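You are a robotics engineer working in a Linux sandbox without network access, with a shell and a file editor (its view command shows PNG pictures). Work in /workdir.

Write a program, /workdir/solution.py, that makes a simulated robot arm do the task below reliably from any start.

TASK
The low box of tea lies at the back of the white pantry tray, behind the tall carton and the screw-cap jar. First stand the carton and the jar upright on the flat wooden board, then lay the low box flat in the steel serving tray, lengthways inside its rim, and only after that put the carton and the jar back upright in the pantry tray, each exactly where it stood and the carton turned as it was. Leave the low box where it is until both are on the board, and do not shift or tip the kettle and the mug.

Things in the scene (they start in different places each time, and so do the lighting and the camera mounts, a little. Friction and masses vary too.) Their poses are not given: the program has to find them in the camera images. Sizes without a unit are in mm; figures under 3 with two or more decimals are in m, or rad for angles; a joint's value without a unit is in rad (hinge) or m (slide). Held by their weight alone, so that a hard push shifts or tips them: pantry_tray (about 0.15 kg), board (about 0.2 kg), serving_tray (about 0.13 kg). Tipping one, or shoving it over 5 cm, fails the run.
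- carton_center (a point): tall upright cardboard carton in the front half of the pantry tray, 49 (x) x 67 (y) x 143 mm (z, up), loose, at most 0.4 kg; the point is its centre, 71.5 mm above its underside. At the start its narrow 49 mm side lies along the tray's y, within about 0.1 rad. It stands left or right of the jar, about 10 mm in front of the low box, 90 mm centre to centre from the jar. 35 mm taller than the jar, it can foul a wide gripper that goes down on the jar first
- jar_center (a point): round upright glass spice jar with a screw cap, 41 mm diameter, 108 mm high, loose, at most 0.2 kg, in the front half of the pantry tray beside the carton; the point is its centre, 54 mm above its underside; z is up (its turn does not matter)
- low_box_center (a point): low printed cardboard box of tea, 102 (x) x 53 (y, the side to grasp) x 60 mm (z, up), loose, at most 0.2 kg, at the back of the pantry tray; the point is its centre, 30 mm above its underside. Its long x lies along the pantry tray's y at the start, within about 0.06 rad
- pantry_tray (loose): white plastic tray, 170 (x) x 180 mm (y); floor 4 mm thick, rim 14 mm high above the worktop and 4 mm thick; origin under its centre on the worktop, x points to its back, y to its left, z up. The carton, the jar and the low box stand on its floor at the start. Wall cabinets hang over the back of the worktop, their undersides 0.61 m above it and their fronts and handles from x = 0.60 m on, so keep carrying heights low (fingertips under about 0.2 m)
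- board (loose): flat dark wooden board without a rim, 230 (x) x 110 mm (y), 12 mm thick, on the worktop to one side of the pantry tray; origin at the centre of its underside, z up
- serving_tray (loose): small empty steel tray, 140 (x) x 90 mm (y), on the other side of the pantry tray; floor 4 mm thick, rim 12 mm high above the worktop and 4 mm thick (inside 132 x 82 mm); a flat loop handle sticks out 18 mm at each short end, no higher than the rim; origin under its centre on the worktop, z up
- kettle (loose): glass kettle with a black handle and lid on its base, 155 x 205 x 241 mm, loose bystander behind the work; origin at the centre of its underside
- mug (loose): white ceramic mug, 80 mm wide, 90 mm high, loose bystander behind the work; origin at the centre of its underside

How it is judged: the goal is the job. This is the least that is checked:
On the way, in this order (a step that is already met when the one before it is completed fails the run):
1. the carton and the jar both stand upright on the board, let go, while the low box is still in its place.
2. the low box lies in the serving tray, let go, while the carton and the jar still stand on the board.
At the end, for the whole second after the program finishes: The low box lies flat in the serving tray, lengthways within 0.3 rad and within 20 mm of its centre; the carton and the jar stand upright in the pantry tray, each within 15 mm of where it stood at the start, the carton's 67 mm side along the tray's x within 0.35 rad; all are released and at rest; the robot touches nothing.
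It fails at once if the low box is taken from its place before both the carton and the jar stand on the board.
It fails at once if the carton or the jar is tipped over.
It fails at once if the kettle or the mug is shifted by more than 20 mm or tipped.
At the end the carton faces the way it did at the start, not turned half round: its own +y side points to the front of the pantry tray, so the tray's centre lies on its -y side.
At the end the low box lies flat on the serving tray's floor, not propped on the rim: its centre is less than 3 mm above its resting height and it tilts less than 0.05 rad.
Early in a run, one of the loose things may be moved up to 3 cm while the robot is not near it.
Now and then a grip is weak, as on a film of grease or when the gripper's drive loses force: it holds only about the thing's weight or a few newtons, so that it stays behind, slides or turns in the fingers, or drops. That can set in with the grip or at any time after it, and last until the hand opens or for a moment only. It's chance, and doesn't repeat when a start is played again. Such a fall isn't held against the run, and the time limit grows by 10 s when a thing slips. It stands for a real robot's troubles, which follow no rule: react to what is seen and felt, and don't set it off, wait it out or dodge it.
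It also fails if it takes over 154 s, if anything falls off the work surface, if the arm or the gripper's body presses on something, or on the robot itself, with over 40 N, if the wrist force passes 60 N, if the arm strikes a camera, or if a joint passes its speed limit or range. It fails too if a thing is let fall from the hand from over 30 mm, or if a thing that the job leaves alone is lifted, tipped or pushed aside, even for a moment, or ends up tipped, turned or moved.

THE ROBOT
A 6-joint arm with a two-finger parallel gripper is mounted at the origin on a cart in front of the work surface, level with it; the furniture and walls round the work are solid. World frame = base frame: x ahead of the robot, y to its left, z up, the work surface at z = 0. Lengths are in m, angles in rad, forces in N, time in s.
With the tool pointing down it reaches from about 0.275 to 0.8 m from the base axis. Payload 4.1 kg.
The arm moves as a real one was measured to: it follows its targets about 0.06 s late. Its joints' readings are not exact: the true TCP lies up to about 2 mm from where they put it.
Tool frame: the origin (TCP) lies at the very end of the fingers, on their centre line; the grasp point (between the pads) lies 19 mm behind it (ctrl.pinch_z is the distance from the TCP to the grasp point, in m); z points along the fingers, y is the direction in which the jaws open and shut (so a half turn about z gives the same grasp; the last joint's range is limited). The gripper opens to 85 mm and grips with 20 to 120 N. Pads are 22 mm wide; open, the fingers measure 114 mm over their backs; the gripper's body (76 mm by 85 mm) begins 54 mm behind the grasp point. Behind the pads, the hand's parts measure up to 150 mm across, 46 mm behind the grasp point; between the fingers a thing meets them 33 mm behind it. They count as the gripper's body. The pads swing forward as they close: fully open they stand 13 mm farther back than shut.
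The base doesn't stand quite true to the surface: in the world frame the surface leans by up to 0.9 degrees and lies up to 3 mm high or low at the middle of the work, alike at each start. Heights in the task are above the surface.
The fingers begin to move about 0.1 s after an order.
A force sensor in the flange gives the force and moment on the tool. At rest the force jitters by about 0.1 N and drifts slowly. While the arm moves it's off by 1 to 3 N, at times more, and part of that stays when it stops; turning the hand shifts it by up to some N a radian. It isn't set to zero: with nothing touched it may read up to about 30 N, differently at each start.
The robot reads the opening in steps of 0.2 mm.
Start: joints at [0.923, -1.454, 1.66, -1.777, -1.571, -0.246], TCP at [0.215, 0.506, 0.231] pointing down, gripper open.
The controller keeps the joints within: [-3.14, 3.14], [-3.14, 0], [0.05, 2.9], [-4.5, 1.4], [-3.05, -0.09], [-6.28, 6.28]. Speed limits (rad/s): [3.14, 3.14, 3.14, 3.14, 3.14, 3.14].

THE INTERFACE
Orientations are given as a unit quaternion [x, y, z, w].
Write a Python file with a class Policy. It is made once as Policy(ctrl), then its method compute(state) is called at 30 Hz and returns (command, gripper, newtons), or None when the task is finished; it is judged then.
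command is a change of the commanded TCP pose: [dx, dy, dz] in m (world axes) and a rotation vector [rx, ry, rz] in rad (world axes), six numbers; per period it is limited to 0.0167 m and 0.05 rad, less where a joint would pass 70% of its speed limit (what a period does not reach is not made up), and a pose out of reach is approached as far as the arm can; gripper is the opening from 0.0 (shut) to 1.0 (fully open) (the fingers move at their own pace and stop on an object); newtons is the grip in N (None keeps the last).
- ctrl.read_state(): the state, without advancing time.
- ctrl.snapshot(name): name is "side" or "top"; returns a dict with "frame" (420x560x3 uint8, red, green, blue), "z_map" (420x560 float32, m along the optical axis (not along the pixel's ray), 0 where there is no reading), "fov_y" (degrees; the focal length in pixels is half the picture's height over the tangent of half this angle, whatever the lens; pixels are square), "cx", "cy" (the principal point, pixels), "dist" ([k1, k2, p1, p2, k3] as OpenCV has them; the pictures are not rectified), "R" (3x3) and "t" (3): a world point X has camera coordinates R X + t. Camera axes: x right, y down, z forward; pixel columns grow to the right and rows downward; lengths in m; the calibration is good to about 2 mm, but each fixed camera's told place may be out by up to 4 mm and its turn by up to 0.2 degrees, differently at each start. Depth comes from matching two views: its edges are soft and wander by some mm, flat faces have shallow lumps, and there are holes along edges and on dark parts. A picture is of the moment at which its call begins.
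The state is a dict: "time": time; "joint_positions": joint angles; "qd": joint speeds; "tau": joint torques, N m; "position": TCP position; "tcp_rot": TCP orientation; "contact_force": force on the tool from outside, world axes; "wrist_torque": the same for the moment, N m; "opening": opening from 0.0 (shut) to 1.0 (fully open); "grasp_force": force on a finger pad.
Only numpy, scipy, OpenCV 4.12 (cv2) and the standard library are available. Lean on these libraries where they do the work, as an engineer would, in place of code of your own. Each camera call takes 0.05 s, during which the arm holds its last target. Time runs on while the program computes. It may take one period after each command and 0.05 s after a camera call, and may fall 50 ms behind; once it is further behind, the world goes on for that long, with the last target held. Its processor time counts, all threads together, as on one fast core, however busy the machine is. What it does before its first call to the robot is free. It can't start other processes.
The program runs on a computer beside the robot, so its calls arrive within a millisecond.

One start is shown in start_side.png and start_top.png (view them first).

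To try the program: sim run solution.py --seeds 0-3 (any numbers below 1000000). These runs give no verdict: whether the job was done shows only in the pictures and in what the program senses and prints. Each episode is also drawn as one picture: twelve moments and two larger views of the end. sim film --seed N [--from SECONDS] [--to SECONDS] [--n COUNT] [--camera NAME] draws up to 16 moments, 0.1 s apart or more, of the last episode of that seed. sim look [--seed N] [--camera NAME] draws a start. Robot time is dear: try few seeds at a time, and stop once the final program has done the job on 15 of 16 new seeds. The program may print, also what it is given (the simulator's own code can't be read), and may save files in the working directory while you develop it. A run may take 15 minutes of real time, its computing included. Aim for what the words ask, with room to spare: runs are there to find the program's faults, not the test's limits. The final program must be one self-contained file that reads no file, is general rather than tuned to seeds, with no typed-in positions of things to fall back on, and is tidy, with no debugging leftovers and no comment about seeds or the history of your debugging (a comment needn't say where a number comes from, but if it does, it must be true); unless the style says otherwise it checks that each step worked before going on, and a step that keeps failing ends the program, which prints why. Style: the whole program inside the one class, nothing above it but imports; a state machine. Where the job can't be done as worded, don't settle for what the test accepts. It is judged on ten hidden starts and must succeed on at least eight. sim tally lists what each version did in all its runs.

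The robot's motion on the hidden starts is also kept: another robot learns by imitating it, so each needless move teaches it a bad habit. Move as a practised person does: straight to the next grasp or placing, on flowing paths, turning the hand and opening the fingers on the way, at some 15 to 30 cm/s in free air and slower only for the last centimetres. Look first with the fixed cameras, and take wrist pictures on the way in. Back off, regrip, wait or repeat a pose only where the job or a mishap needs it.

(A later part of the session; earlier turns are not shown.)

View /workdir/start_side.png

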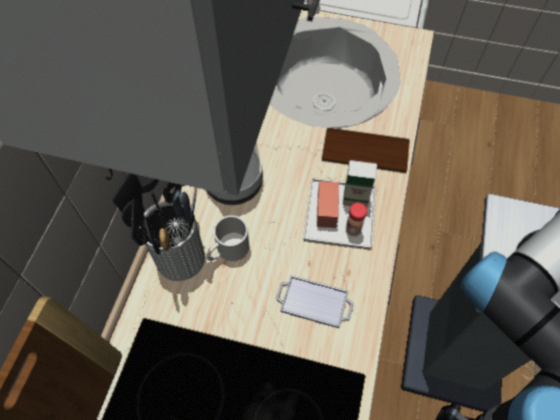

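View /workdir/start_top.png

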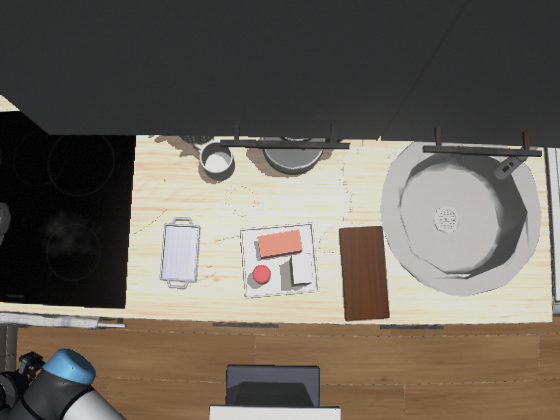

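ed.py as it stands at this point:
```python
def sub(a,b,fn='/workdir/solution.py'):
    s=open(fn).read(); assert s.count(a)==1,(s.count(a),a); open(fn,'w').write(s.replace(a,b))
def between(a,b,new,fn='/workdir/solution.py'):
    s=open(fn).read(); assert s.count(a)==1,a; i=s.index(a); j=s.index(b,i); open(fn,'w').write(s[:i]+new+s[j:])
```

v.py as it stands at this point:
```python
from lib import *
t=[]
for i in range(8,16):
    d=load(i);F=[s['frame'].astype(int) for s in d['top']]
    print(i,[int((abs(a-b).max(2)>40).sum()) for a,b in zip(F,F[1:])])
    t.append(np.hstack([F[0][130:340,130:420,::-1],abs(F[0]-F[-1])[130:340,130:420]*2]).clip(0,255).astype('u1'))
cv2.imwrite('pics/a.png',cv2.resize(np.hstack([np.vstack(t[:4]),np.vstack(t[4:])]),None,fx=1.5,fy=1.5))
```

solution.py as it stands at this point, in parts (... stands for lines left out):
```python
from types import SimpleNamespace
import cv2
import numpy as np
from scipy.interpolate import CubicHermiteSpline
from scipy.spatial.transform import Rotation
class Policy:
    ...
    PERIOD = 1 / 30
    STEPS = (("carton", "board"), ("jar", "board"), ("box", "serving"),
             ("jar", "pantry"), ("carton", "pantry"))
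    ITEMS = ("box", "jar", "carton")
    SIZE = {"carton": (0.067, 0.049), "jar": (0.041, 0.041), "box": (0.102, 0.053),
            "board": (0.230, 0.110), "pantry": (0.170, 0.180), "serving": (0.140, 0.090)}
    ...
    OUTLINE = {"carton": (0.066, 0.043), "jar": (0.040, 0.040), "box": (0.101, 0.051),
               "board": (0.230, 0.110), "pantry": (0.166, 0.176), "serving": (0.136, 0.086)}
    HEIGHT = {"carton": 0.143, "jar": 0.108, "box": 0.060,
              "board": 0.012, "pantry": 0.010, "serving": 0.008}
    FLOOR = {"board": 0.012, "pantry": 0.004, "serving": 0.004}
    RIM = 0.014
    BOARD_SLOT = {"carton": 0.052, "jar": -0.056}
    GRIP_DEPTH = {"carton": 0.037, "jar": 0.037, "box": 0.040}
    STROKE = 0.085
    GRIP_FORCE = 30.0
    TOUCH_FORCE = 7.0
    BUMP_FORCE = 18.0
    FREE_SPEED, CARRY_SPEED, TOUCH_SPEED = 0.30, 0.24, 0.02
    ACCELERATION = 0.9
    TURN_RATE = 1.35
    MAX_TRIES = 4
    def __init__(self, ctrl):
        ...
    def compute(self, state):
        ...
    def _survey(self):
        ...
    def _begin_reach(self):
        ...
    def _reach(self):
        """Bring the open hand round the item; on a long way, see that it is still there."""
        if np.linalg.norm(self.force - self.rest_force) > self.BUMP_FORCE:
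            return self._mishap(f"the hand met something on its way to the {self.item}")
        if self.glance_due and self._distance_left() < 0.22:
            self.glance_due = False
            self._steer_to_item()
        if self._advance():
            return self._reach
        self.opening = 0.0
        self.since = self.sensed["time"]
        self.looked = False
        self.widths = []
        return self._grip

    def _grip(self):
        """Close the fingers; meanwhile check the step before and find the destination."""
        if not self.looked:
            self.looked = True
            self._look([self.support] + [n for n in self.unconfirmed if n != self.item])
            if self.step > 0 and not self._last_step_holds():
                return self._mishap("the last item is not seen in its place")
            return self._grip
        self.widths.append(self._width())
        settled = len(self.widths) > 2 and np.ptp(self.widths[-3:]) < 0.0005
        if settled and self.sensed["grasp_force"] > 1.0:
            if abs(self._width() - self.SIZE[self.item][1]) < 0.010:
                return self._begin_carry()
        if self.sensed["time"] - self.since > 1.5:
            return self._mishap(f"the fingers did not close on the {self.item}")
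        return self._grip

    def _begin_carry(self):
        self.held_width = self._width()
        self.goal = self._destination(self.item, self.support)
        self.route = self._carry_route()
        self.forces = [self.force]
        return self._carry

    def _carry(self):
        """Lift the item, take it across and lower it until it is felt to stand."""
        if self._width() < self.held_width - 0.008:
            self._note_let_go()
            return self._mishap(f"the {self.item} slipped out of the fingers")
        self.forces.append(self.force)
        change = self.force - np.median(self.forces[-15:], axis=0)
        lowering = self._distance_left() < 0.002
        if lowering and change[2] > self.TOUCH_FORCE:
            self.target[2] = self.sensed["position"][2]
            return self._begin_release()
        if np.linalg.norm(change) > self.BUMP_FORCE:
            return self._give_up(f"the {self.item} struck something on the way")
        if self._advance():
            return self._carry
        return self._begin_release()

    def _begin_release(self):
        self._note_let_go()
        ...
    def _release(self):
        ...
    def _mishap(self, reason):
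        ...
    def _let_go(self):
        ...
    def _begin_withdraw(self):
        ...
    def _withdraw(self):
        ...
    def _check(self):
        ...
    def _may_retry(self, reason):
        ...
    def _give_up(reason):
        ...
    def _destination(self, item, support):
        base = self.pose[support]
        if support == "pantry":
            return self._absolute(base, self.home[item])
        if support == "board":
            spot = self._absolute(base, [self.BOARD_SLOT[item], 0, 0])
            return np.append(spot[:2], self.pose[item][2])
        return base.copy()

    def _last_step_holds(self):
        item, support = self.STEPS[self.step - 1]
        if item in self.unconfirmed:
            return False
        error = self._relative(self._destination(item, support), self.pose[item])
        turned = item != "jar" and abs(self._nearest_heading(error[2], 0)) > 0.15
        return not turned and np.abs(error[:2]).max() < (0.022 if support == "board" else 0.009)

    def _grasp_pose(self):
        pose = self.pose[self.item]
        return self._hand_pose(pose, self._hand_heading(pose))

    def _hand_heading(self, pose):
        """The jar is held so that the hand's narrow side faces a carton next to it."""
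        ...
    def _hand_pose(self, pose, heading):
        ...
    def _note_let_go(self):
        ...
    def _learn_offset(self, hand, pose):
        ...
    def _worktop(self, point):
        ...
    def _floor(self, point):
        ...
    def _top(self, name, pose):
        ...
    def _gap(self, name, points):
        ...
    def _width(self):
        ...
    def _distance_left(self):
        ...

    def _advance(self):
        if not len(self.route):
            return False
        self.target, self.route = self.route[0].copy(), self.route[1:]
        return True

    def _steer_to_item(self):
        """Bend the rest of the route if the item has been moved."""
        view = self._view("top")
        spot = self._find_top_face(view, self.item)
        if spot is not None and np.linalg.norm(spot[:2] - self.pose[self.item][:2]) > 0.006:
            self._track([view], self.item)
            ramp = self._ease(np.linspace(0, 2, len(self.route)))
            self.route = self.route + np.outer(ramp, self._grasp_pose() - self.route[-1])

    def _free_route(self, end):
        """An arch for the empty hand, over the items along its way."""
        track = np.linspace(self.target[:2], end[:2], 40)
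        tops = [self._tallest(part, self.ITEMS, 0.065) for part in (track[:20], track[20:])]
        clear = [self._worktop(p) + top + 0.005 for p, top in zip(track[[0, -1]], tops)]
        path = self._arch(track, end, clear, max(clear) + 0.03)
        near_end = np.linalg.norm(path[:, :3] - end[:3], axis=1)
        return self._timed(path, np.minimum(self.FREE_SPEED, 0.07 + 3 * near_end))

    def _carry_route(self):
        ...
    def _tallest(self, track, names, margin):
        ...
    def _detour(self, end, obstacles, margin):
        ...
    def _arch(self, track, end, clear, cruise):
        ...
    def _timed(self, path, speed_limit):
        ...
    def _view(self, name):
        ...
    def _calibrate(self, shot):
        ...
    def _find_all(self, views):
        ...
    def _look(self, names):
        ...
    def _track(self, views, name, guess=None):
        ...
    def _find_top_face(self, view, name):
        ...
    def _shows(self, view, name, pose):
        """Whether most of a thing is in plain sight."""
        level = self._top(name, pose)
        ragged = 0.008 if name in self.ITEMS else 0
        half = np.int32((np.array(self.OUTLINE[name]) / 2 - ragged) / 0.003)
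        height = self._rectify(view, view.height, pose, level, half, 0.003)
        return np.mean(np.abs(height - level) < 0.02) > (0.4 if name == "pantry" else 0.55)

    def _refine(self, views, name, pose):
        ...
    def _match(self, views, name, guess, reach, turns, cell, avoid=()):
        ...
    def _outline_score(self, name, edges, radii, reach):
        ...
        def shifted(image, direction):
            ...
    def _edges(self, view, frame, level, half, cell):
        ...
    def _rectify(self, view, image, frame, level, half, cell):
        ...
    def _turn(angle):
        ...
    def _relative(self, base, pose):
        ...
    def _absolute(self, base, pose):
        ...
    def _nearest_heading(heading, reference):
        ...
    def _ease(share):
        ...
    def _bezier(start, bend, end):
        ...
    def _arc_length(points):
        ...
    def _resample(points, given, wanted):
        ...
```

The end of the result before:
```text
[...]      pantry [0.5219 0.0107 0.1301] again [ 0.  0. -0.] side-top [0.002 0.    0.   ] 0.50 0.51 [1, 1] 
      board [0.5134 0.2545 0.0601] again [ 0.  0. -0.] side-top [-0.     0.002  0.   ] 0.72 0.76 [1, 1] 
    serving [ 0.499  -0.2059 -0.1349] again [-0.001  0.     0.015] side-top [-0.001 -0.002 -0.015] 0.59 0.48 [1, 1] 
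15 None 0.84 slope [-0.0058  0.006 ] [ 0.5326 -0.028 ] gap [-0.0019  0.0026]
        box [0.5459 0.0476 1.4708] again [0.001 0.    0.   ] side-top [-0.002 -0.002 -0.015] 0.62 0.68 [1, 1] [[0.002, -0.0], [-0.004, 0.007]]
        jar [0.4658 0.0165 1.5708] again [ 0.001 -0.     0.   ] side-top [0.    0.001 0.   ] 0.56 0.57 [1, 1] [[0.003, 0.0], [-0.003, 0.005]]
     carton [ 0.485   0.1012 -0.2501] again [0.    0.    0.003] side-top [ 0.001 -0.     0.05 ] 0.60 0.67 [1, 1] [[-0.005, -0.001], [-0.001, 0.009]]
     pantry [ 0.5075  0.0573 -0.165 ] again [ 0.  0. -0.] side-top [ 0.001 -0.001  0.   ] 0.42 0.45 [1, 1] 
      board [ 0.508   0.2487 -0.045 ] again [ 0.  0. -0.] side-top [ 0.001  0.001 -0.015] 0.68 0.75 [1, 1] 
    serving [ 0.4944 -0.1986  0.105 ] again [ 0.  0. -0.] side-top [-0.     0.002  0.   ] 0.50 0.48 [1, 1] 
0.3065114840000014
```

```bash
cd /workdir; mkdir -p logs; cat > wrap.txt <<'E'

import pickle
np.set_printoptions(precision=4,suppress=True,linewidth=200)
Base=Policy
class Tap:
    def __init__(s,c): s.c=c; s.shots=[]; s.t=0
    def snapshot(s,n):
        x=s.c.snapshot(n); s.shots.append((s.t,n,x)); return x
class Policy(Base):
    def __init__(s,c):
        super().__init__(Tap(c)); s.L=[]; s.ev=[]; s.first=None
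    def _track(s,v,n,guess=None):
        r=super()._track(v,n,guess); s.ev.append('   %.2f see %s %s'%(s.sensed['time'],n,s.pose[n] if r else 'NO')); return r
    def tamper(s,st,r): return r
    def compute(s,st):
        s.ctrl.t=st['time']; a=s.state.__name__
        try: r=super().compute(st)
        except Exception:
            import traceback; print(traceback.format_exc()); r=None; s.state=None
        if s.first is None: s.first=dict(s.pose)
        b=s.state.__name__ if s.state else None
        s.L.append((a,[st['time'],*st['position'],*s.target,*st['contact_force'],st['opening']*85,st['grasp_force'],*st['wrist_torque']]))
        if a!=b: s.ev.append('%.2f %s pos %s tgt %s w %.1f gf %.1f'%(st['time'],b,st['position'],s.target,st['opening']*85,st['grasp_force'])+(' dz %.1f'%(1000*(st['position'][2]-s._hand_pose(s.goal,0)[2])) if b=='_release' else ''))
        if r is None:
            fn='/workdir/logs/%d.pkl'%(abs(s.ctrl.shots[0][2]['t'][0])*1e7)
            pickle.dump(dict(L=s.L,ev=s.ev,shots=s.ctrl.shots),open(fn,'wb')); print(fn)
            if s.home: print('carton',s.pose['carton']-s.first['carton'],'jar',(s.pose['jar']-s.first['jar'])[:2],'box',s._relative(s.pose['serving'],s.pose['box']),'off',s.offset,'moved',[round(1000*np.linalg.norm((s.pose[n]-s.first[n])[:2])) for n in s.FLOOR])
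            return None
        return s.tamper(st,r)
E
cat > go.sh <<'E'
cat solution.py wrap.txt $2 > dbg.py; sim run dbg.py --seeds $1 > out.txt
python3 - <<'P'
import re,os
for l in open('out.txt'):
    m=re.match(r'seed (\d+)',l)
    if m: k=m[1]
    if '/logs/' in l: os.rename(l.strip(),f'logs/r{k}.pkl')
    elif 'printed:' not in l: print(l.replace('(forces smoothed over 0.04 s; joint_speed as a share of its limit)',''),end='')
P
E
cat > ev.py <<'E'
import pickle,sys,numpy as np
np.set_printoptions(precision=4,suppress=True,linewidth=200)
d=pickle.load(open(f'logs/r{sys.argv[1]}.pkl','rb'))
if len(sys.argv)==2: print('\n'.join(d['ev']))
else:
    f0=np.array(d['L'][0][1][8:11])
    for a,r in d['L']:
        if float(sys.argv[2])<=r[0]<=float(sys.argv[3]): print('%9s %.2f'%(a,r[0]),np.array(r[1:4]),'%.4f'%r[6],(r[8:11]-f0).round(1),'%.1f %.1f'%tuple(r[11:13]),np.round(r[13:],2))
E
bash go.sh 0-1; python3 ev.py 0
```

```text
seed 0: ran (29.99 s, 0.26 s of it while the program computed)
  peaks : {'wrist_N': 16.1, 'joint_speed': 0.55}
    Done: the tea is served, the carton and the jar are back.
    carton [-0.0015 -0.0022  0.0295] jar [0.0003 0.0018] box [-0.0023 -0.0011  3.1585] off [ 0.0018 -0.0027] moved [18, 2, 0]
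seed 1: ran (29.82 s, 0.15 s of it while the program computed)
  peaks : {'wrist_N': 17.47, 'joint_speed': 0.55}
    Done: the tea is served, the carton and the jar are back.
    carton [ 0.0008 -0.0024  0.0149] jar [0.0022 0.0014] box [0.0022 0.0048 0.0076] off [ 0.0004 -0.0016] moved [20, 1, 1]
seed 0 drawn, picture: /workdir/pics/film_18_0.png
seed 1 drawn, picture: /workdir/pics/film_18_1.png
2 run
   0.00 see box [ 0.5446 -0.007   1.4488]
   0.00 see jar [ 0.467  -0.0406  1.5708]
   0.00 see carton [ 0.4829  0.0483 -0.1831]
   0.00 see pantry [ 0.5104 -0.0038 -0.187 ]
   0.00 see board [ 0.5051 -0.2048  0.048 ]
   0.00 see serving [ 0.5251  0.2559 -0.152 ]
0.00 _reach pos [0.2151 0.5062 0.2313] tgt [0.2151 0.5062 0.2313 1.169 ] w 84.9 gf 0.0
2.87 _grip pos [0.4804 0.0517 0.112 ] tgt [ 0.4806  0.0517  0.1106 -0.1831] w 84.9 gf 0.0
   2.90 see board [ 0.5027 -0.2014  0.048 ]
3.33 _carry pos [0.4807 0.0516 0.1108] tgt [ 0.4806  0.0517  0.1106 -0.1831] w 43.9 gf 30.8
6.10 _release pos [ 0.5545 -0.1988  0.1173] tgt [ 0.5547 -0.1989  0.1173 -0.1831] w 43.9 gf 31.5 dz 0.7
   6.13 see jar [ 0.4656 -0.0373  1.5708]
6.33 _reach pos [ 0.5547 -0.1989  0.1173] tgt [ 0.5547 -0.1989  0.1173 -0.1831] w 61.8 gf 0.0
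8.10 _grip pos [ 0.4654 -0.0373  0.0765] tgt [ 0.4656 -0.0373  0.0751 -0.1831] w 84.9 gf 0.0
   8.13 see board [ 0.5131 -0.1879  0.048 ]
   8.13 see carton [ 0.5534 -0.1968 -0.1949]
8.60 _carry pos [ 0.4657 -0.0374  0.0753] tgt [ 0.4656 -0.0373  0.0751 -0.1831] w 40.2 gf 30.3
10.57 _release pos [ 0.4568 -0.1921  0.0824] tgt [ 0.4569 -0.1921  0.0824 -0.0645] w 40.2 gf 32.1 dz 0.3
   10.60 see box [ 0.5416 -0.0041  1.447 ]
10.80 _reach pos [ 0.4569 -0.1921  0.0824] tgt [ 0.4569 -0.1921  0.0824 -0.0645] w 58.0 gf 0.0
13.27 _grip pos [ 0.5411 -0.0056  0.0255] tgt [ 0.5413 -0.0056  0.024   1.447 ] w 84.9 gf 0.0
   13.30 see serving [ 0.5218  0.2595 -0.152 ]
   13.30 see jar [ 0.4581 -0.1873  1.5708]
13.70 _carry pos [ 0.5414 -0.0057  0.0241] tgt [ 0.5413 -0.0056  0.024   1.447 ] w 50.9 gf 33.6
16.50 _release pos [0.5226 0.2564 0.0258] tgt [ 0.5224  0.2564  0.0258 -0.152 ] w 50.9 gf 34.4 dz -0.1
   16.53 see jar [ 0.4581 -0.1863  1.5708]
16.73 _reach pos [0.5224 0.2564 0.0258] tgt [ 0.5224  0.2564  0.0258 -0.152 ] w 68.6 gf 0.0
19.55 _grip pos [ 0.4586 -0.1894  0.0835] tgt [ 0.4588 -0.1895  0.0821 -0.1095] w 84.9 gf 0.0
   19.58 see pantry [ 0.5081 -0.0003 -0.172 ]
   19.58 see box [0.519  0.2582 2.9959]
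20.05 _carry pos [ 0.4589 -0.1895  0.0822] tgt [ 0.4588 -0.1895  0.0821 -0.1095] w 40.2 gf 30.5
22.05 _release pos [ 0.4667 -0.0408  0.0748] tgt [ 0.4666 -0.0408  0.0748 -0.1095] w 40.2 gf 32.0 dz -0.3
   22.08 see carton [ 0.5536 -0.1968 -0.1919]
22.28 _reach pos [ 0.4666 -0.0408  0.0748] tgt [ 0.4666 -0.0408  0.0748 -0.1095] w 58.0 gf 0.0
24.02 _grip pos [ 0.5544 -0.1993  0.118 ] tgt [ 0.5546 -0.1994  0.1166 -0.1919] w 84.9 gf 0.0
   24.05 see pantry [ 0.5081 -0.0003 -0.172 ]
   24.05 see jar [ 0.4661 -0.0363  1.5708]
24.48 _carry pos [ 0.5546 -0.1995  0.1168] tgt [ 0.5546 -0.1994  0.1166 -0.1919] w 43.7 gf 32.7
27.02 _release pos [0.4816 0.0486 0.1101] tgt [ 0.4817  0.0486  0.1101 -0.1831] w 43.7 gf 33.6 dz -0.5
27.25 _withdraw pos [0.4817 0.0486 0.1101] tgt [ 0.4817  0.0486  0.1101 -0.1831] w 61.6 gf 0.0
28.45 _check pos [ 0.4837 -0.0799  0.195 ] tgt [ 0.4838 -0.0814  0.195  -0.1831] w 84.9 gf 0.0
   28.48 see board [ 0.514  -0.1859  0.063 ]
   28.48 see pantry [ 0.5084  0.0016 -0.157 ]
   28.48 see serving NO
   28.48 see box [0.5193 0.2588 3.0064]
   28.48 see jar [ 0.4659 -0.0364  1.5708]
   28.48 see carton [ 0.4791  0.0495 -0.1537]
28.48 None pos [ 0.4837 -0.081   0.195 ] tgt [ 0.4838 -0.0814  0.195  -0.1831] w 84.9 gf 0.0
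```

View /workdir/pics/film_18_0.png

```bash
cd /workdir; python3 ev.py 1 | grep -E "board|carton|dz|NO"; python3 ev.py 0 2.8 6.6; cat > shots.py <<'E'
import pickle,sys,numpy as np,cv2
d=pickle.load(open(f'logs/r{sys.argv[1]}.pkl','rb'));T=[]
for t,n,s in d['shots']:
    if float(sys.argv[2])<=t<=float(sys.argv[3]):
        im=s['frame'][...,::-1]; im=im[110:350,130:430] if n=='top' else im[110:350,190:490]
        im=cv2.resize(im,None,fx=1.5,fy=1.5);cv2.putText(im,'%.1f'%t,(5,20),0,.7,(0,0,255),2);T.append(im)
while len(T)%4:T.append(T[0]*0)
cv2.imwrite('pics/a.png',np.vstack([np.hstack(T[k:k+4]) for k in range(0,len(T),4)]))
E
python3 shots.py 0 2 11
```

View /workdir/pics/a.png

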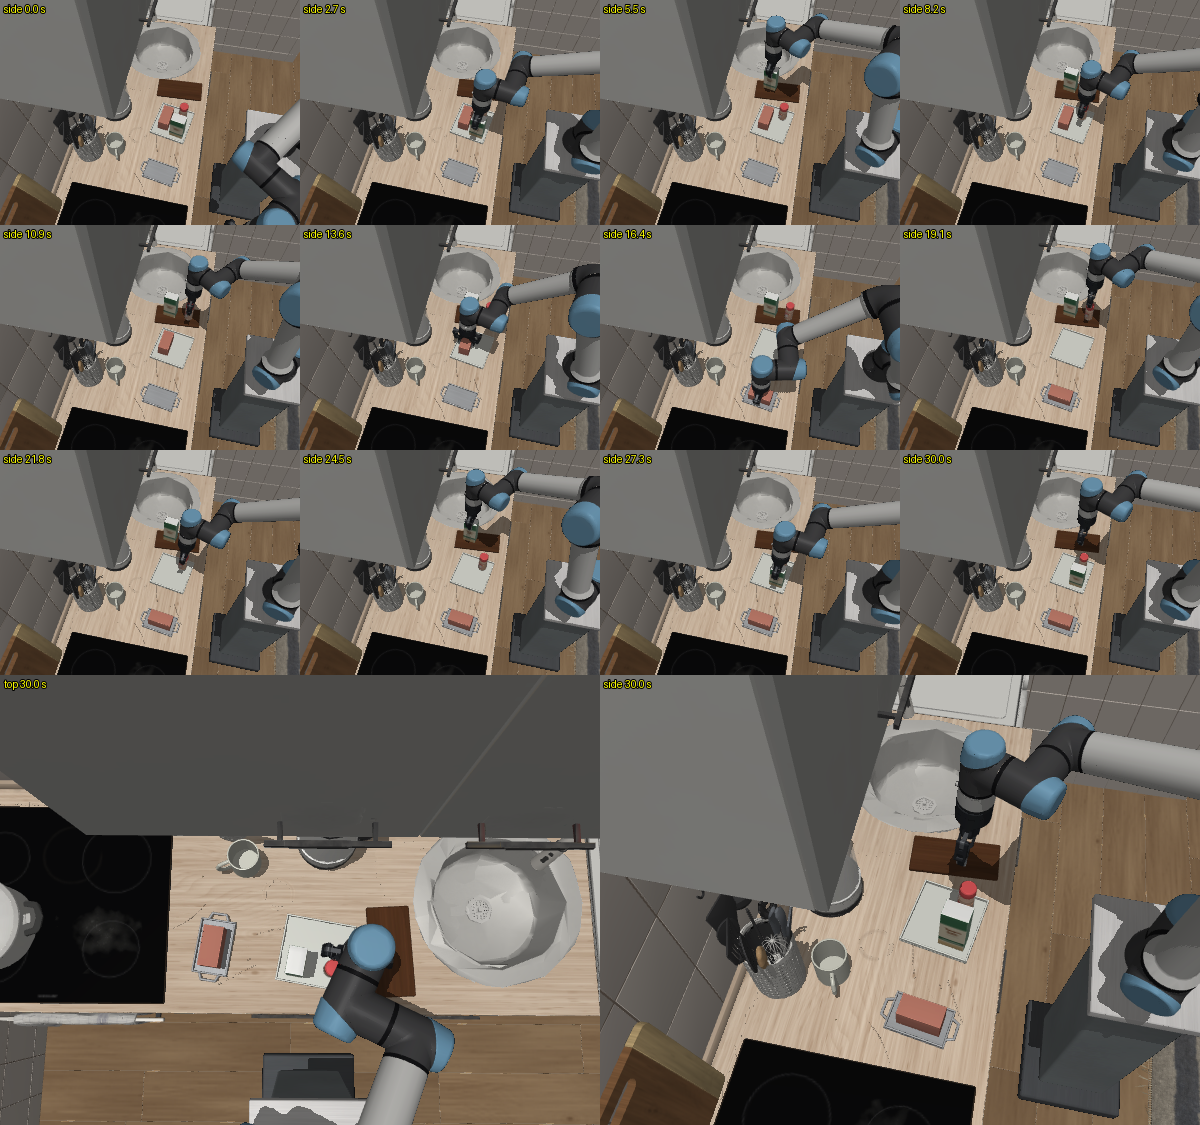

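```text
   0.00 see carton [0.44   0.0756 0.115 ]
   0.00 see board [ 0.4887  0.2534 -0.0226]
   2.71 see board [ 0.4898  0.2524 -0.0226]
5.64 _release pos [0.5419 0.2512 0.1194] tgt [0.5417 0.2512 0.1194 0.115 ] w 43.7 gf 32.6 dz -0.1
   7.88 see board [ 0.4814  0.2346 -0.0226]
   7.88 see carton [0.5429 0.2506 0.115 ]
10.74 _release pos [0.4256 0.2365 0.0845] tgt [0.4253 0.2365 0.0845 0.1247] w 40.2 gf 32.6 dz -0.1
16.31 _release pos [ 0.5042 -0.2097  0.0236] tgt [ 0.5042 -0.2097  0.0236  0.1274] w 50.9 gf 34.3 dz 0.4
22.06 _release pos [ 0.4548 -0.0152  0.0751] tgt [ 0.4547 -0.0151  0.0751  0.1124] w 40.2 gf 32.9 dz -0.2
   22.09 see carton [0.5428 0.2506 0.12  ]
26.89 _release pos [0.4417 0.0703 0.1109] tgt [0.4418 0.0703 0.1109 0.135 ] w 43.7 gf 32.1 dz 0.2
   28.36 see board [ 0.4814  0.2346 -0.0226]
   28.36 see serving NO
   28.36 see carton [0.4407 0.0721 0.1299]
   _reach 2.80 [0.4805 0.0517 0.1166] 0.1111 [ 5.8 -6.5 -0.8] 84.9 0.0 [-0.03 -0.33 -0.07]
   _reach 2.83 [0.4805 0.0517 0.114 ] 0.1106 [ 5.5 -6.  -0.5] 84.9 0.0 [-0.01 -0.3  -0.08]
   _reach 2.87 [0.4804 0.0517 0.112 ] 0.1106 [ 4.9 -6.7 -0.7] 84.9 0.0 [-0.01 -0.29 -0.08]
    _grip 2.90 [0.4804 0.0517 0.111 ] 0.1106 [ 5.9 -6.4 -0.6] 84.9 0.0 [-0.02 -0.31 -0.08]
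    _grip 3.03 [0.4806 0.0517 0.1106] 0.1106 [ 5.8 -6.2 -0.3] 77.3 0.0 [-0.02 -0.32 -0.08]
    _grip 3.07 [0.4806 0.0517 0.1106] 0.1106 [ 5.7 -6.   0.1] 72.8 0.0 [-0.01 -0.32 -0.07]
    _grip 3.10 [0.4806 0.0517 0.1106] 0.1106 [ 5.9 -5.7  0. ] 68.2 0.0 [-0.01 -0.32 -0.09]
    _grip 3.13 [0.4806 0.0517 0.1106] 0.1106 [ 5.7 -5.8 -0.4] 63.7 0.0 [-0.03 -0.32 -0.09]
    _grip 3.17 [0.4806 0.0517 0.1106] 0.1106 [ 5.5 -5.9 -0.5] 58.7 0.0 [-0.   -0.32 -0.09]
    _grip 3.20 [0.4806 0.0517 0.1106] 0.1106 [ 5.7 -6.2  0. ] 53.8 0.0 [-0.01 -0.32 -0.08]
    _grip 3.23 [0.4806 0.0517 0.1106] 0.1106 [ 5.8 -6.6  0.4] 48.8 0.5 [-0.22 -0.3  -0.09]
    _grip 3.27 [0.4806 0.0516 0.1107] 0.1106 [ 4.3 -7.5  9.5] 43.9 27.6 [-0.85  0.   -0.09]
    _grip 3.30 [0.4807 0.0516 0.1108] 0.1106 [ 5.2 -6.7  2.4] 43.9 30.8 [-0.18 -0.14 -0.06]
    _grip 3.33 [0.4807 0.0516 0.1108] 0.1106 [ 5.  -6.7  2.8] 43.9 30.8 [-0.22 -0.15 -0.06]
   _carry 3.37 [0.4807 0.0516 0.1108] 0.1111 [ 4.8 -7.1  2.9] 43.9 30.8 [-0.2  -0.17 -0.06]
   _carry 3.40 [0.4807 0.0516 0.1108] 0.1126 [ 5.1 -6.8  1.7] 43.9 30.8 [-0.21 -0.2  -0.06]
   _carry 3.43 [0.4806 0.0517 0.111 ] 0.1150 [ 5.6 -6.  -3.7] 43.9 30.7 [ 0.03 -0.39 -0.07]
   _carry 3.47 [0.4803 0.0517 0.1117] 0.1185 [ 4.6 -5.4 -4.3] 43.9 30.7 [ 0.04 -0.3  -0.08]
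   _carry 3.50 [0.4802 0.0518 0.1134] 0.1229 [ 5.3 -5.5 -4.9] 43.9 30.8 [-0.   -0.28 -0.07]
   _carry 3.53 [0.4801 0.0518 0.1161] 0.1283 [ 5.6 -5.5 -5.7] 43.9 30.8 [ 0.01 -0.32 -0.07]
   _carry 3.57 [0.4801 0.0518 0.1199] 0.1347 [ 5.1 -7.  -4.8] 43.9 30.8 [-0.   -0.3  -0.08]
   _carry 3.60 [0.4801 0.0518 0.1247] 0.1420 [ 4.5 -6.5 -6. ] 43.9 30.8 [-0.03 -0.31 -0.07]
   _carry 3.63 [0.4802 0.0518 0.1304] 0.1500 [ 4.7 -6.5 -6.1] 43.9 30.8 [ 0.   -0.31 -0.08]
   _carry 3.67 [0.4802 0.0518 0.1372] 0.1577 [ 4.7 -6.1 -4.7] 43.9 30.8 [ 0.01 -0.29 -0.08]
   _carry 3.70 [0.4802 0.0517 0.1447] 0.1647 [ 5.2 -6.5 -3.7] 43.9 30.7 [ 0.   -0.29 -0.07]
   _carry 3.73 [0.4804 0.0518 0.1525] 0.1706 [ 5.2 -5.9 -3.2] 43.9 30.7 [ 0.   -0.29 -0.08]
   _carry 3.77 [0.4805 0.0517 0.16  ] 0.1755 [ 5.4 -7.  -1.7] 43.9 30.7 [-0.02 -0.3  -0.08]
   _carry 3.80 [0.4807 0.0517 0.1667] 0.1794 [ 5.5 -6.6 -1.5] 43.9 30.8 [-0.02 -0.31 -0.07]
   _carry 3.83 [0.4808 0.0517 0.1724] 0.1825 [ 4.5 -6.4 -1.3] 43.9 30.7 [ 0.03 -0.17 -0.08]
   _carry 3.87 [0.4813 0.0515 0.177 ] 0.1853 [ 3.6 -5.5 -2.6] 43.9 30.7 [ 0.1  -0.01 -0.07]
   _carry 3.90 [0.483  0.051  0.1807] 0.1876 [ 3.1 -5.7 -3.2] 43.9 30.7 [ 0.14  0.07 -0.06]
   _carry 3.93 [0.4859 0.05   0.1837] 0.1896 [ 2.1 -4.4 -3.5] 43.9 30.7 [ 0.2   0.07 -0.07]
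   _carry 3.97 [0.4902 0.0482 0.1863] 0.1912 [ 3.2 -4.7 -3.4] 43.9 30.7 [ 0.24 -0.02 -0.07]
   _carry 4.00 [0.4955 0.0455 0.1885] 0.1924 [ 3.  -3.5 -2.9] 43.9 30.7 [ 0.28 -0.12 -0.06]
   _carry 4.03 [0.5014 0.0418 0.1903] 0.1933 [ 4.  -4.3 -2. ] 43.9 30.7 [ 0.24 -0.27 -0.06]
   _carry 4.07 [0.5074 0.0372 0.1917] 0.1940 [ 5.4 -5.2 -1.3] 43.9 30.8 [ 0.18 -0.37 -0.07]
   _carry 4.10 [0.5132 0.0319 0.1928] 0.1946 [ 5.8 -5.9 -2.7] 43.9 30.8 [ 0.14 -0.42 -0.07]
   _carry 4.13 [0.5184 0.026  0.1935] 0.1950 [ 6.  -7.1 -2.8] 43.9 30.8 [ 0.11 -0.42 -0.07]
   _carry 4.17 [0.5232 0.0196 0.1941] 0.1953 [ 5.3 -6.3 -3.1] 43.9 30.8 [ 0.09 -0.41 -0.07]
   _carry 4.20 [0.5274 0.013  0.1945] 0.1955 [ 6.3 -5.9 -2. ] 43.9 30.8 [ 0.08 -0.42 -0.06]
   _carry 4.23 [0.5312 0.006  0.1949] 0.1956 [ 5.6 -6.7 -2.7] 43.9 30.8 [ 0.04 -0.39 -0.07]
   _carry 4.27 [ 0.5346 -0.0012  0.1951] 0.1956 [ 5.7 -6.2 -2.9] 43.9 30.8 [ 0.04 -0.37 -0.08]
   _carry 4.30 [ 0.5376 -0.0085  0.1952] 0.1956 [ 6.  -5.9 -3.1] 43.9 30.8 [ 0.02 -0.39 -0.07]
   _carry 4.33 [ 0.5403 -0.016   0.1953] 0.1956 [ 5.  -5.7 -3. ] 43.9 30.8 [ 0.03 -0.37 -0.08]
   _carry 4.37 [ 0.5427 -0.0235  0.1953] 0.1956 [ 4.7 -5.5 -3.5] 43.9 30.8 [ 0.04 -0.36 -0.07]
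   _carry 4.40 [ 0.5448 -0.0312  0.1954] 0.1956 [ 4.7 -5.4 -3. ] 43.9 30.8 [-0.   -0.37 -0.07]
   _carry 4.43 [ 0.5467 -0.0389  0.1953] 0.1956 [ 5.  -5.3 -3. ] 43.9 30.8 [ 0.03 -0.35 -0.09]
   _carry 4.47 [ 0.5484 -0.0466  0.1953] 0.1956 [ 5.4 -5.  -3.6] 43.9 30.8 [ 0.02 -0.35 -0.09]
   _carry 4.50 [ 0.5498 -0.0544  0.1953] 0.1956 [ 5.5 -6.  -3.5] 43.9 30.8 [-0.01 -0.33 -0.08]
   _carry 4.53 [ 0.5511 -0.0622  0.1953] 0.1956 [ 5.8 -4.8 -3.8] 43.9 30.8 [ 0.01 -0.34 -0.08]
   _carry 4.57 [ 0.5522 -0.0701  0.1953] 0.1956 [ 6.  -5.7 -3.5] 43.9 30.8 [ 0.01 -0.35 -0.07]
   _carry 4.60 [ 0.5531 -0.078   0.1953] 0.1956 [ 5.9 -5.3 -3.1] 43.9 30.8 [ 0.01 -0.35 -0.07]
   _carry 4.63 [ 0.5539 -0.0859  0.1953] 0.1956 [ 5.8 -5.3 -3.3] 43.9 30.8 [ 0.02 -0.33 -0.07]
   _carry 4.67 [ 0.5546 -0.0938  0.1953] 0.1955 [ 5.3 -6.5 -3.9] 43.9 30.8 [ 0.02 -0.32 -0.08]
   _carry 4.70 [ 0.5551 -0.1017  0.1953] 0.1953 [ 5.  -6.3 -2.4] 43.9 30.8 [ 0.01 -0.33 -0.08]
   _carry 4.73 [ 0.5556 -0.1096  0.1953] 0.1950 [ 5.9 -6.4 -2.5] 43.9 30.8 [-0.   -0.33 -0.07]
   _carry 4.77 [ 0.5559 -0.1175  0.1951] 0.1946 [ 4.2 -6.8 -2.6] 43.9 30.8 [ 0.   -0.31 -0.06]
   _carry 4.80 [ 0.5562 -0.1254  0.1949] 0.1940 [ 5.2 -6.  -3.4] 43.9 30.8 [ 0.   -0.3  -0.08]
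   _carry 4.83 [ 0.5563 -0.1334  0.1946] 0.1932 [ 5.4 -6.  -3.2] 43.9 30.8 [ 0.   -0.32 -0.07]
   _carry 4.87 [ 0.5564 -0.1413  0.1941] 0.1923 [ 5.3 -6.4 -2.6] 43.9 30.8 [ 0.   -0.31 -0.08]
   _carry 4.90 [ 0.5563 -0.1492  0.1934] 0.1910 [ 5.7 -6.3 -2.6] 43.9 30.8 [-0.01 -0.31 -0.08]
   _carry 4.93 [ 0.5563 -0.1571  0.1926] 0.1893 [ 5.9 -4.9 -2.6] 43.9 30.8 [-0.01 -0.32 -0.06]
   _carry 4.97 [ 0.5561 -0.1649  0.1915] 0.1872 [ 5.6 -6.1 -1.8] 43.9 30.8 [-0.03 -0.31 -0.07]
   _carry 5.00 [ 0.5559 -0.1727  0.1901] 0.1847 [ 5.6 -6.8 -2.5] 43.9 30.8 [-0.11 -0.32 -0.08]
   _carry 5.03 [ 0.5556 -0.1801  0.1882] 0.1817 [ 6.  -7.5 -2.4] 43.9 30.8 [-0.2  -0.34 -0.08]
   _carry 5.07 [ 0.5553 -0.1866  0.186 ] 0.1783 [ 5.2 -8.3 -3.2] 43.9 30.8 [-0.32 -0.31 -0.08]
   _carry 5.10 [ 0.555  -0.192   0.1833] 0.1744 [ 4.2 -8.  -3. ] 43.9 30.8 [-0.35 -0.28 -0.07]
   _carry 5.13 [ 0.5548 -0.1958  0.18  ] 0.1694 [ 4.1 -8.7 -3. ] 43.9 30.8 [-0.38 -0.28 -0.07]
   _carry 5.17 [ 0.5546 -0.1982  0.1764] 0.1638 [ 4.3 -9.7 -1.8] 43.9 30.8 [-0.36 -0.28 -0.07]
   _carry 5.20 [ 0.5546 -0.1992  0.1721] 0.1586 [ 5.1 -7.7 -2.4] 43.9 30.8 [-0.19 -0.32 -0.06]
   _carry 5.23 [ 0.5546 -0.1993  0.167 ] 0.1540 [ 5.8 -7.1 -2.4] 43.9 30.8 [-0.07 -0.34 -0.08]
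   _carry 5.27 [ 0.5546 -0.1992  0.1617] 0.1500 [ 5.9 -7.1 -3. ] 43.9 30.8 [-0.02 -0.32 -0.07]
   _carry 5.30 [ 0.5545 -0.199   0.1566] 0.1463 [ 6.1 -5.9 -4.3] 43.9 30.8 [ 0.01 -0.31 -0.09]
   _carry 5.33 [ 0.5544 -0.1989  0.1521] 0.1431 [ 4.9 -6.1 -3.7] 43.9 30.8 [ 0.   -0.29 -0.07]
   _carry 5.37 [ 0.5544 -0.1988  0.1481] 0.1402 [ 5.3 -6.1 -2.8] 43.9 30.8 [-0.   -0.32 -0.08]
   _carry 5.40 [ 0.5544 -0.1988  0.1447] 0.1376 [ 4.8 -5.9 -4.3] 43.9 30.8 [-0.03 -0.32 -0.07]
   _carry 5.43 [ 0.5544 -0.1988  0.1416] 0.1353 [ 5.3 -6.6 -3.5] 43.9 30.8 [-0.03 -0.34 -0.08]
   _carry 5.47 [ 0.5544 -0.1988  0.1388] 0.1333 [ 4.8 -5.8 -3. ] 43.9 30.8 [ 0.01 -0.31 -0.07]
   _carry 5.50 [ 0.5545 -0.1988  0.1363] 0.1315 [ 4.8 -6.5 -3.6] 43.9 30.8 [-0.02 -0.32 -0.08]
   _carry 5.53 [ 0.5545 -0.1988  0.1341] 0.1298 [ 5.4 -6.6 -3.2] 43.9 30.8 [-0.02 -0.31 -0.09]
   _carry 5.57 [ 0.5545 -0.1988  0.1322] 0.1284 [ 4.9 -6.6 -2.7] 43.9 30.8 [-0.03 -0.31 -0.08]
   _carry 5.60 [ 0.5545 -0.1988  0.1305] 0.1271 [ 4.7 -6.2 -2.8] 43.9 30.8 [ 0.02 -0.3  -0.06]
   _carry 5.63 [ 0.5545 -0.1988  0.1289] 0.1259 [ 4.7 -5.9 -2.9] 43.9 30.8 [-0.   -0.31 -0.08]
   _carry 5.67 [ 0.5545 -0.1988  0.1275] 0.1249 [ 6.  -6.3 -2.2] 43.9 30.8 [-0.02 -0.34 -0.09]
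   _carry 5.70 [ 0.5545 -0.1988  0.1264] 0.1240 [ 5.1 -6.4 -3.1] 43.9 30.8 [-0.02 -0.31 -0.08]
   _carry 5.73 [ 0.5545 -0.1988  0.1252] 0.1232 [ 5.9 -6.6 -1.8] 43.9 30.8 [-0.01 -0.31 -0.08]
   _carry 5.77 [ 0.5545 -0.1988  0.1242] 0.1225 [ 5.3 -6.1 -3. ] 43.9 30.8 [ 0.01 -0.31 -0.06]
   _carry 5.80 [ 0.5545 -0.1988  0.1234] 0.1218 [ 5.1 -5.8 -3.1] 43.9 30.8 [-0.   -0.31 -0.07]
   _carry 5.83 [ 0.5545 -0.1988  0.1226] 0.1211 [ 5.3 -5.9 -3.2] 43.9 30.8 [ 0.   -0.31 -0.09]
   _carry 5.87 [ 0.5545 -0.1988  0.1219] 0.1205 [ 5.6 -6.  -2.4] 43.9 30.8 [-0.01 -0.33 -0.08]
   _carry 5.90 [ 0.5545 -0.1988  0.1212] 0.1198 [ 5.3 -6.6 -2.4] 43.9 30.8 [-0.03 -0.32 -0.08]
   _carry 5.93 [ 0.5545 -0.1988  0.1206] 0.1192 [ 5.7 -6.  -2.8] 43.9 30.8 [-0.02 -0.32 -0.08]
   _carry 5.97 [ 0.5545 -0.1988  0.1199] 0.1185 [ 5.5 -6.7 -2.1] 43.9 30.8 [-0.02 -0.32 -0.08]
   _carry 6.00 [ 0.5545 -0.1988  0.1193] 0.1178 [ 5.9 -5.8 -2.4] 43.9 30.8 [ 0.01 -0.31 -0.08]
   _carry 6.03 [ 0.5545 -0.1988  0.1186] 0.1172 [ 5.4 -5.8 -2.8] 43.9 30.8 [ 0.02 -0.32 -0.07]
   _carry 6.07 [ 0.5545 -0.1988  0.118 ] 0.1165 [ 5.4 -5.7 -2.4] 43.9 30.8 [-0.01 -0.3  -0.07]
   _carry 6.10 [ 0.5545 -0.1988  0.1173] 0.1173 [ 2.8 -5.3  6.1] 43.9 31.5 [ 0.    0.3  -0.06]
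 _release 6.13 [ 0.5547 -0.199   0.1172] 0.1173 [ 2.1 -5.  11.1] 43.9 30.9 [ 0.6   0.54 -0.05]
 _release 6.27 [ 0.5547 -0.1989  0.1173] 0.1173 [ 4.9 -7.3 -0.4] 52.1 0.0 [-0.14 -0.22 -0.07]
 _release 6.30 [ 0.5547 -0.1989  0.1173] 0.1173 [ 5.3 -6.1 -0.2] 57.0 0.0 [-0.01 -0.31 -0.08]
 _release 6.33 [ 0.5547 -0.1989  0.1173] 0.1173 [ 5.6 -6.2 -0.4] 61.8 0.0 [-0.02 -0.3  -0.07]
   _reach 6.37 [ 0.5547 -0.1989  0.1173] 0.1178 [ 5.3 -6.2 -0.3] 66.5 0.0 [-0.02 -0.31 -0.07]
   _reach 6.40 [ 0.5547 -0.1989  0.1173] 0.1193 [ 5.3 -6.3 -0.6] 71.1 0.0 [ 0.01 -0.33 -0.08]
   _reach 6.43 [ 0.5546 -0.1989  0.1176] 0.1217 [ 5.2 -6.2 -1. ] 75.6 0.0 [-0.03 -0.31 -0.06]
   _reach 6.47 [ 0.5545 -0.1988  0.1184] 0.1252 [ 4.7 -6.1 -1.1] 80.0 0.0 [-0.01 -0.28 -0.08]
   _reach 6.50 [ 0.5545 -0.1988  0.1202] 0.1296 [ 4.6 -6.3 -1.4] 83.9 0.0 [-0.02 -0.31 -0.08]
   _reach 6.53 [ 0.5544 -0.1988  0.123 ] 0.1351 [ 4.7 -6.9 -1.6] 84.9 0.0 [-0.03 -0.3  -0.08]
   _reach 6.57 [ 0.5544 -0.1988  0.1268] 0.1415 [ 4.5 -6.9 -2.3] 84.9 0.0 [-0.02 -0.31 -0.08]
   _reach 6.60 [ 0.5544 -0.1988  0.1316] 0.1488 [ 5.  -7.  -1.8] 84.9 0.0 [-0.03 -0.31 -0.08]
```

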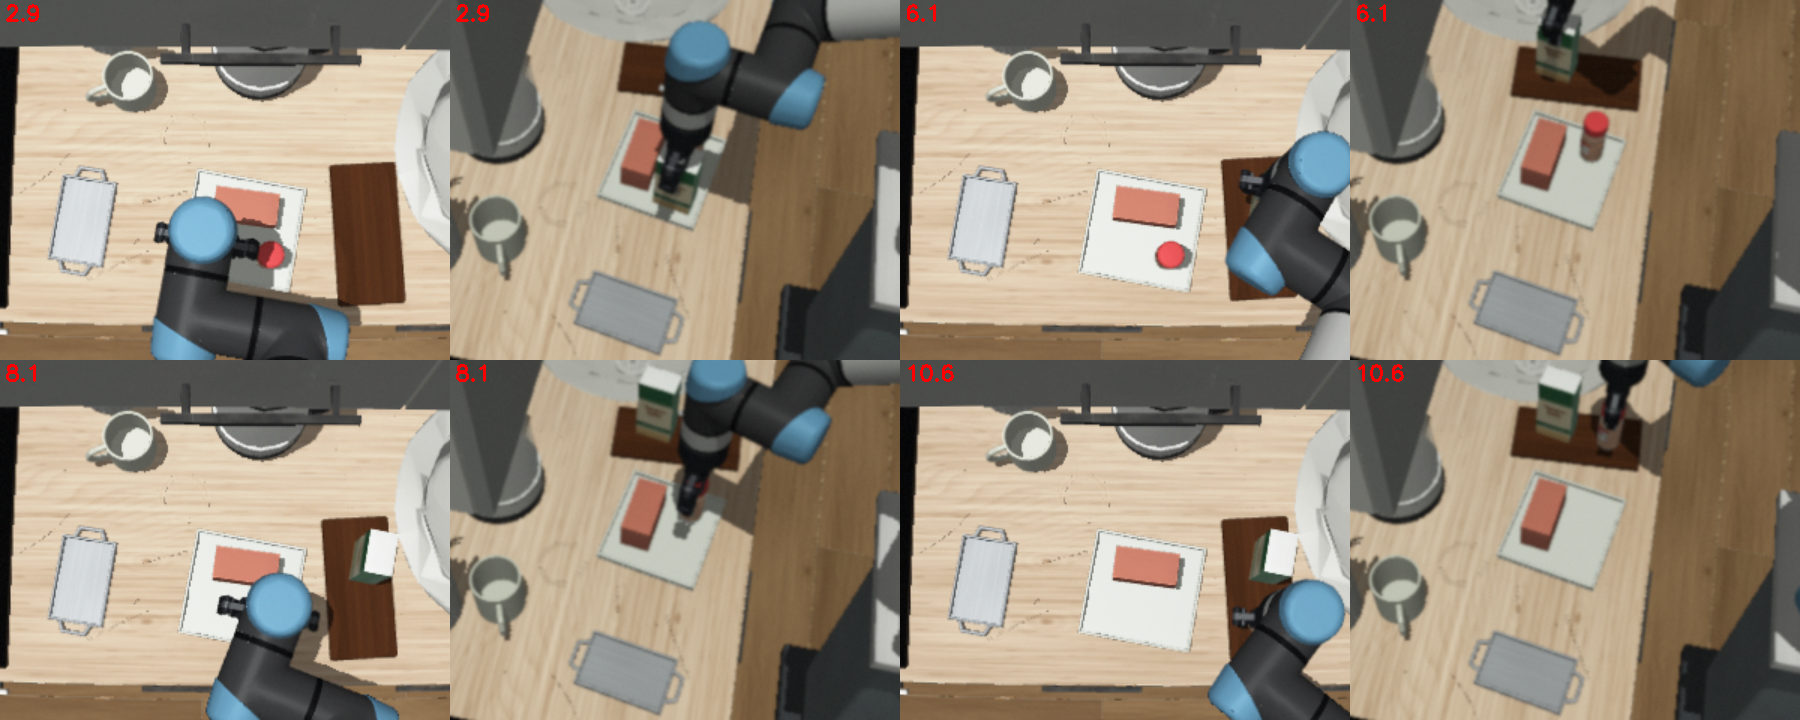

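```bash
cd /workdir; cat > e2.py <<'E'
from ed import *
between('    def _steer_to_item(','    def _free_route(','''    def _has_moved(self, name, camera):
        """One picture on the way, to see whether a thing is still where it was."""
        before = self.pose[name]
        self._track([self._view(camera)], name)
        if 0.006 < np.linalg.norm(self.pose[name][:2] - before[:2]) < 0.045:
            return True
        self.pose[name] = before
        return False

    def _bend_route(self, end):
        """Lead the rest of the route smoothly to a new spot."""
        left = np.linalg.norm(self.route[:, :2] - self.route[-1, :2], axis=1)
        self.route[:, :2] += np.outer(self._ease(1 - left / left[0]), end[:2] - self.route[-1, :2])

''')
sub('''            self._steer_to_item()
''','''            if self._has_moved(self.item, "top"):
                self._bend_route(self._grasp_pose())
''')
sub('''        self.forces = [self.force]
''','''        self.glance_due = self._distance_left() > 0.12
        self.forces = [self.force]
''')
sub('''struck something on the way")
''','''struck something on the way")
        if self.glance_due and self._distance_left() < 0.10:
            self.glance_due = False
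            if self._has_moved(self.support, "side"):
                self.goal = self._destination(self.item, self.support)
                self._bend_route(self.goal[:2] + self.offset)
''')
sub('''            spot = self._absolute(base, [self.BOARD_SLOT[item], 0, 0])
''','''            spot = self._absolute(base, [self.BOARD_SLOT[item], 0, 0])
''')
between('        error = self._relative(self._destination','    def _grasp_pose','''        if support == "board":
            spot = self._relative(self.pose["board"], self.pose[item])[:2]
            return np.all(2 * np.abs(spot) + self.SIZE[item] < self.SIZE["board"])
        error = self._relative(self._destination(item, support), self.pose[item])
        turned = item != "jar" and abs(self._nearest_heading(error[2], 0)) > 0.15
        return not turned and np.abs(error[:2]).max() < 0.009

''')
sub('(0.4 if name == "pantry" else 0.55)','(0.3 if name in self.FLOOR else 0.55)')
sub('abs(self._width() - self.SIZE[self.item][1]) < 0.010','abs(self._width() - self.OUTLINE[self.item][1]) < 0.008')
E
python3 e2.py; bash go.sh 2-9; for i in 2 3 4 5 6 7 8 9; do echo == $i; python3 ev.py $i | grep -E "board|NO"; python3 ev.py $i | grep -o "dz.*" | xargs; done
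```

```text
seed 2: ran (31.37 s, 0.28 s of it while the program computed)
  peaks : {'wrist_N': 18.0, 'joint_speed': 0.57}
    Done: the tea is served, the carton and the jar are back.
    carton [ 0.0026 -0.0019  0.035 ] jar [-0.0013  0.0002] box [ 0.0054 -0.003   0.    ] off [ 0.0009 -0.0016] moved [2, 0, 27]
seed 3: ran (36.43 s, 0.31 s of it while the program computed)
  peaks : {'wrist_N': 19.85, 'joint_speed': 0.55}
    Trying again: the last item is not seen in its place.
    Trying again: the last item is not seen in its place.
    Done: the tea is served, the carton and the jar are back.
    carton [-0.0033 -0.0003 -0.0196] jar [ 0.0003 -0.0052] box [ 0.0094 -0.0065  3.1516] off [ 0.003  -0.0007] moved [20, 0, 1]
seed 4: ran (31.68 s, 0.23 s of it while the program computed)
  peaks : {'wrist_N': 23.39, 'joint_speed': 0.54}
    Done: the tea is served, the carton and the jar are back.
    carton [0.0012 0.0002 0.0257] jar [0.0016 0.001 ] box [-0.0112  0.0067 -0.0356] off [0.0007 0.    ] moved [18, 1, 11]
seed 5: stopped at 63.68 s: the program stopped with an error, or used up its computing time (63.68 s, 0.08 s of it while the program computed)
  peaks : {'wrist_N': 20.34, 'joint_speed': 0.59}
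    Traceback (most recent call last):
      File "/workdir/dbg.py", line 669, in compute
        pickle.dump(dict(L=s.L,ev=s.ev,shots=s.ctrl.shots),open(fn,'wb')); print(fn)
        ~~~~~~~~~~~^^^^^^^^^^^^^^^^^^^^^^^^^^^^^^^^^^^^^^^^^^^^^^^^^^^^^^
    OSError: [Errno 27] File too large
    Trying again: the last item is not seen in its place.
    Trying again: the jar is out of place.
    Trying again: the last item is not seen in its place.
    Trying again: the box is out of place.
    Trying again: the last item is not seen in its place.
    Trying again: the jar is out of place.
    Trying again: the last item is not seen in its place.
    Trying again: the carton is out of place.
    Done: the tea is served, the carton and the jar are back.
seed 6: stopped at 32.67 s: the program stopped with an error, or used up its computing time (32.67 s, 0.23 s of it while the program computed)
  peaks : {'wrist_N': 22.53, 'joint_speed': 0.55}
    Traceback (most recent call last):
      File "/workdir/dbg.py", line 669, in compute
        pickle.dump(dict(L=s.L,ev=s.ev,shots=s.ctrl.shots),open(fn,'wb')); print(fn)
        ~~~~~~~~~~~^^^^^^^^^^^^^^^^^^^^^^^^^^^^^^^^^^^^^^^^^^^^^^^^^^^^^^
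    OSError: [Errno 27] File too large
    Trying again: the last item is not seen in its place.
    Trying again: cannot see the carton upright anywhere.
    Trying again: cannot see the carton upright anywhere.
    Trying again: cannot see the carton upright anywhere.
    Trying again: cannot see the carton upright anywhere.
    Stopped: cannot see the carton upright anywhere.
seed 7: ran (31.06 s, 0.31 s of it while the program computed)
  peaks : {'wrist_N': 17.51, 'joint_speed': 0.53}
    Done: the tea is served, the carton and the jar are back.
    carton [ 0.0037 -0.0032  0.02  ] jar [ 0.0017 -0.0009] box [-0.0008  0.0003  0.02  ] off [ 0.0015 -0.0008] moved [1, 1, 23]
seed 8: ran (30.33 s, 0.22 s of it while the program computed)
  peaks : {'wrist_N': 17.41, 'joint_speed': 0.56}
    Done: the tea is served, the carton and the jar are back.
    carton [ 0.0015 -0.     -0.015 ] jar [ 0.0005 -0.0005] box [-0.0036 -0.0003  0.0084] off [0.0009 0.0015] moved [18, 1, 2]
seed 9: ran (40.22 s, 0.17 s of it while the program computed)
  peaks : {'wrist_N': 20.78, 'joint_speed': 0.61}
    Trying again: the last item is not seen in its place.
    Trying again: the box is out of place.
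    Done: the tea is served, the carton and the jar are back.
    carton [0.0004 0.0007 0.015 ] jar [0.0009 0.0047] box [-0.0403 -0.0056  0.2932] off [-0.0008 -0.0021] moved [24, 1, 3]
seed 2 drawn, picture: /workdir/pics/film_26_2.png
seed 3 drawn, picture: /workdir/pics/film_26_3.png
seed 4 drawn, picture: /workdir/pics/film_26_4.png
seed 5 drawn, picture: /workdir/pics/film_26_5.png
seed 6 drawn, picture: /workdir/pics/film_26_6.png
seed 7 drawn, picture: /workdir/pics/film_26_7.png
seed 8 drawn, picture: /workdir/pics/film_26_8.png
seed 9 drawn, picture: /workdir/pics/film_26_9.png
8 run
== 2
   0.00 see board [ 0.5123 -0.2057  0.1   ]
   3.09 see board [ 0.513  -0.2007  0.085 ]
   4.53 see board [ 0.5139 -0.1986  0.1   ]
   8.31 see board [ 0.513  -0.2007  0.1   ]
   10.01 see board [ 0.5138 -0.1986  0.085 ]
   29.86 see board [ 0.5138 -0.1986  0.1   ]
dz 0.3 dz 0.4 dz -0.1 dz -0.7 dz -0.2
== 3
   0.00 see board [ 0.5127 -0.2111  0.08  ]
   3.23 see board [ 0.5129 -0.2091  0.08  ]
   4.49 see board [ 0.4926 -0.2068  0.08  ]
   8.18 see board [ 0.4928 -0.2098  0.08  ]
   9.74 see board [ 0.4927 -0.2078  0.08  ]
   14.06 see jar NO
   15.62 see board [ 0.4927 -0.2078  0.08  ]
   15.62 see carton NO
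   24.62 see board [ 0.4928 -0.2088  0.08  ]
   34.92 see board [ 0.4927 -0.2078  0.08  ]
dz -0.7 dz -0.8 dz 1.6 dz 0.7 dz 0.7
== 4
   0.00 see board [0.4922 0.2436 0.0274]
   2.84 see board [0.4934 0.2451 0.0274]
   4.38 see board [0.4829 0.2619 0.0274]
   8.26 see board [0.4839 0.2609 0.0274]
   9.99 see board [0.4829 0.2619 0.0274]
   15.68 see serving NO
   30.21 see board [0.4839 0.2609 0.0274]
dz 0.3 dz -0.3 dz -5.9 dz 0.2 dz -0.3
== 5

== 6

== 7
   0.00 see board [ 0.5252 -0.2088  0.0732]
   2.80 see board [ 0.5246 -0.2073  0.0882]
   4.83 see board [ 0.5245 -0.2063  0.0732]
   8.48 see board [ 0.5246 -0.2073  0.0732]
   9.95 see board [ 0.5254 -0.2052  0.0732]
   29.57 see board [ 0.5255 -0.2062  0.0732]
dz 0.3 dz -0.0 dz 3.7 dz -0.2 dz -0.3
== 8
   0.00 see board [ 0.523   0.2473 -0.0284]
   2.66 see board [ 0.5402  0.2506 -0.0284]
   4.09 see board [ 0.5403  0.2516 -0.0284]
   7.81 see board [ 0.5402  0.2506 -0.0284]
   9.41 see board [ 0.5402  0.2506 -0.0284]
   15.39 see serving NO
   28.86 see board [ 0.5402  0.2506 -0.0284]
dz 0.3 dz 0.0 dz 0.3 dz -0.2 dz -0.3
== 9
   0.00 see board [0.5224 0.2567 0.0956]
   2.82 see board [0.5068 0.2796 0.0956]
   4.45 see board [0.5058 0.2795 0.1106]
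   8.43 see board [0.5068 0.2796 0.0956]
   10.30 see board [0.5058 0.2795 0.0956]
   21.45 see board [0.5068 0.2796 0.0956]
   23.73 see serving NO
   38.72 see board [0.5068 0.2796 0.0956]
dz -0.3 dz -0.1 dz 8.1 dz 1.7 dz -0.1 dz 0.3
Traceback (most recent call last):
  File "/workdir/ev.py", line 3, in <module>
    d=pickle.load(open(f'logs/r{sys.argv[1]}.pkl','rb'))
                  ~~~~^^^^^^^^^^^^^^^^^^^^^^^^^^^^^^^^^
FileNotFoundError: [Errno 2] No such file or directory: 'logs/r5.pkl'
Traceback (most recent call last):
  File "/workdir/ev.py", line 3, in <module>
    d=pickle.load(open(f'logs/r{sys.argv[1]}.pkl','rb'))
                  ~~~~^^^^^^^^^^^^^^^^^^^^^^^^^^^^^^^^^
FileNotFoundError: [Errno 2] No such file or directory: 'logs/r5.pkl'
Traceback (most recent call last):
  File "/workdir/ev.py", line 3, in <module>
    d=pickle.load(open(f'logs/r{sys.argv[1]}.pkl','rb'))
                  ~~~~^^^^^^^^^^^^^^^^^^^^^^^^^^^^^^^^^
FileNotFoundError: [Errno 2] No such file or directory: 'logs/r6.pkl'
Traceback (most recent call last):
  File "/workdir/ev.py", line 3, in <module>
    d=pickle.load(open(f'logs/r{sys.argv[1]}.pkl','rb'))
                  ~~~~^^^^^^^^^^^^^^^^^^^^^^^^^^^^^^^^^
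FileNotFoundError: [Errno 2] No such file or directory: 'logs/r6.pkl'
```

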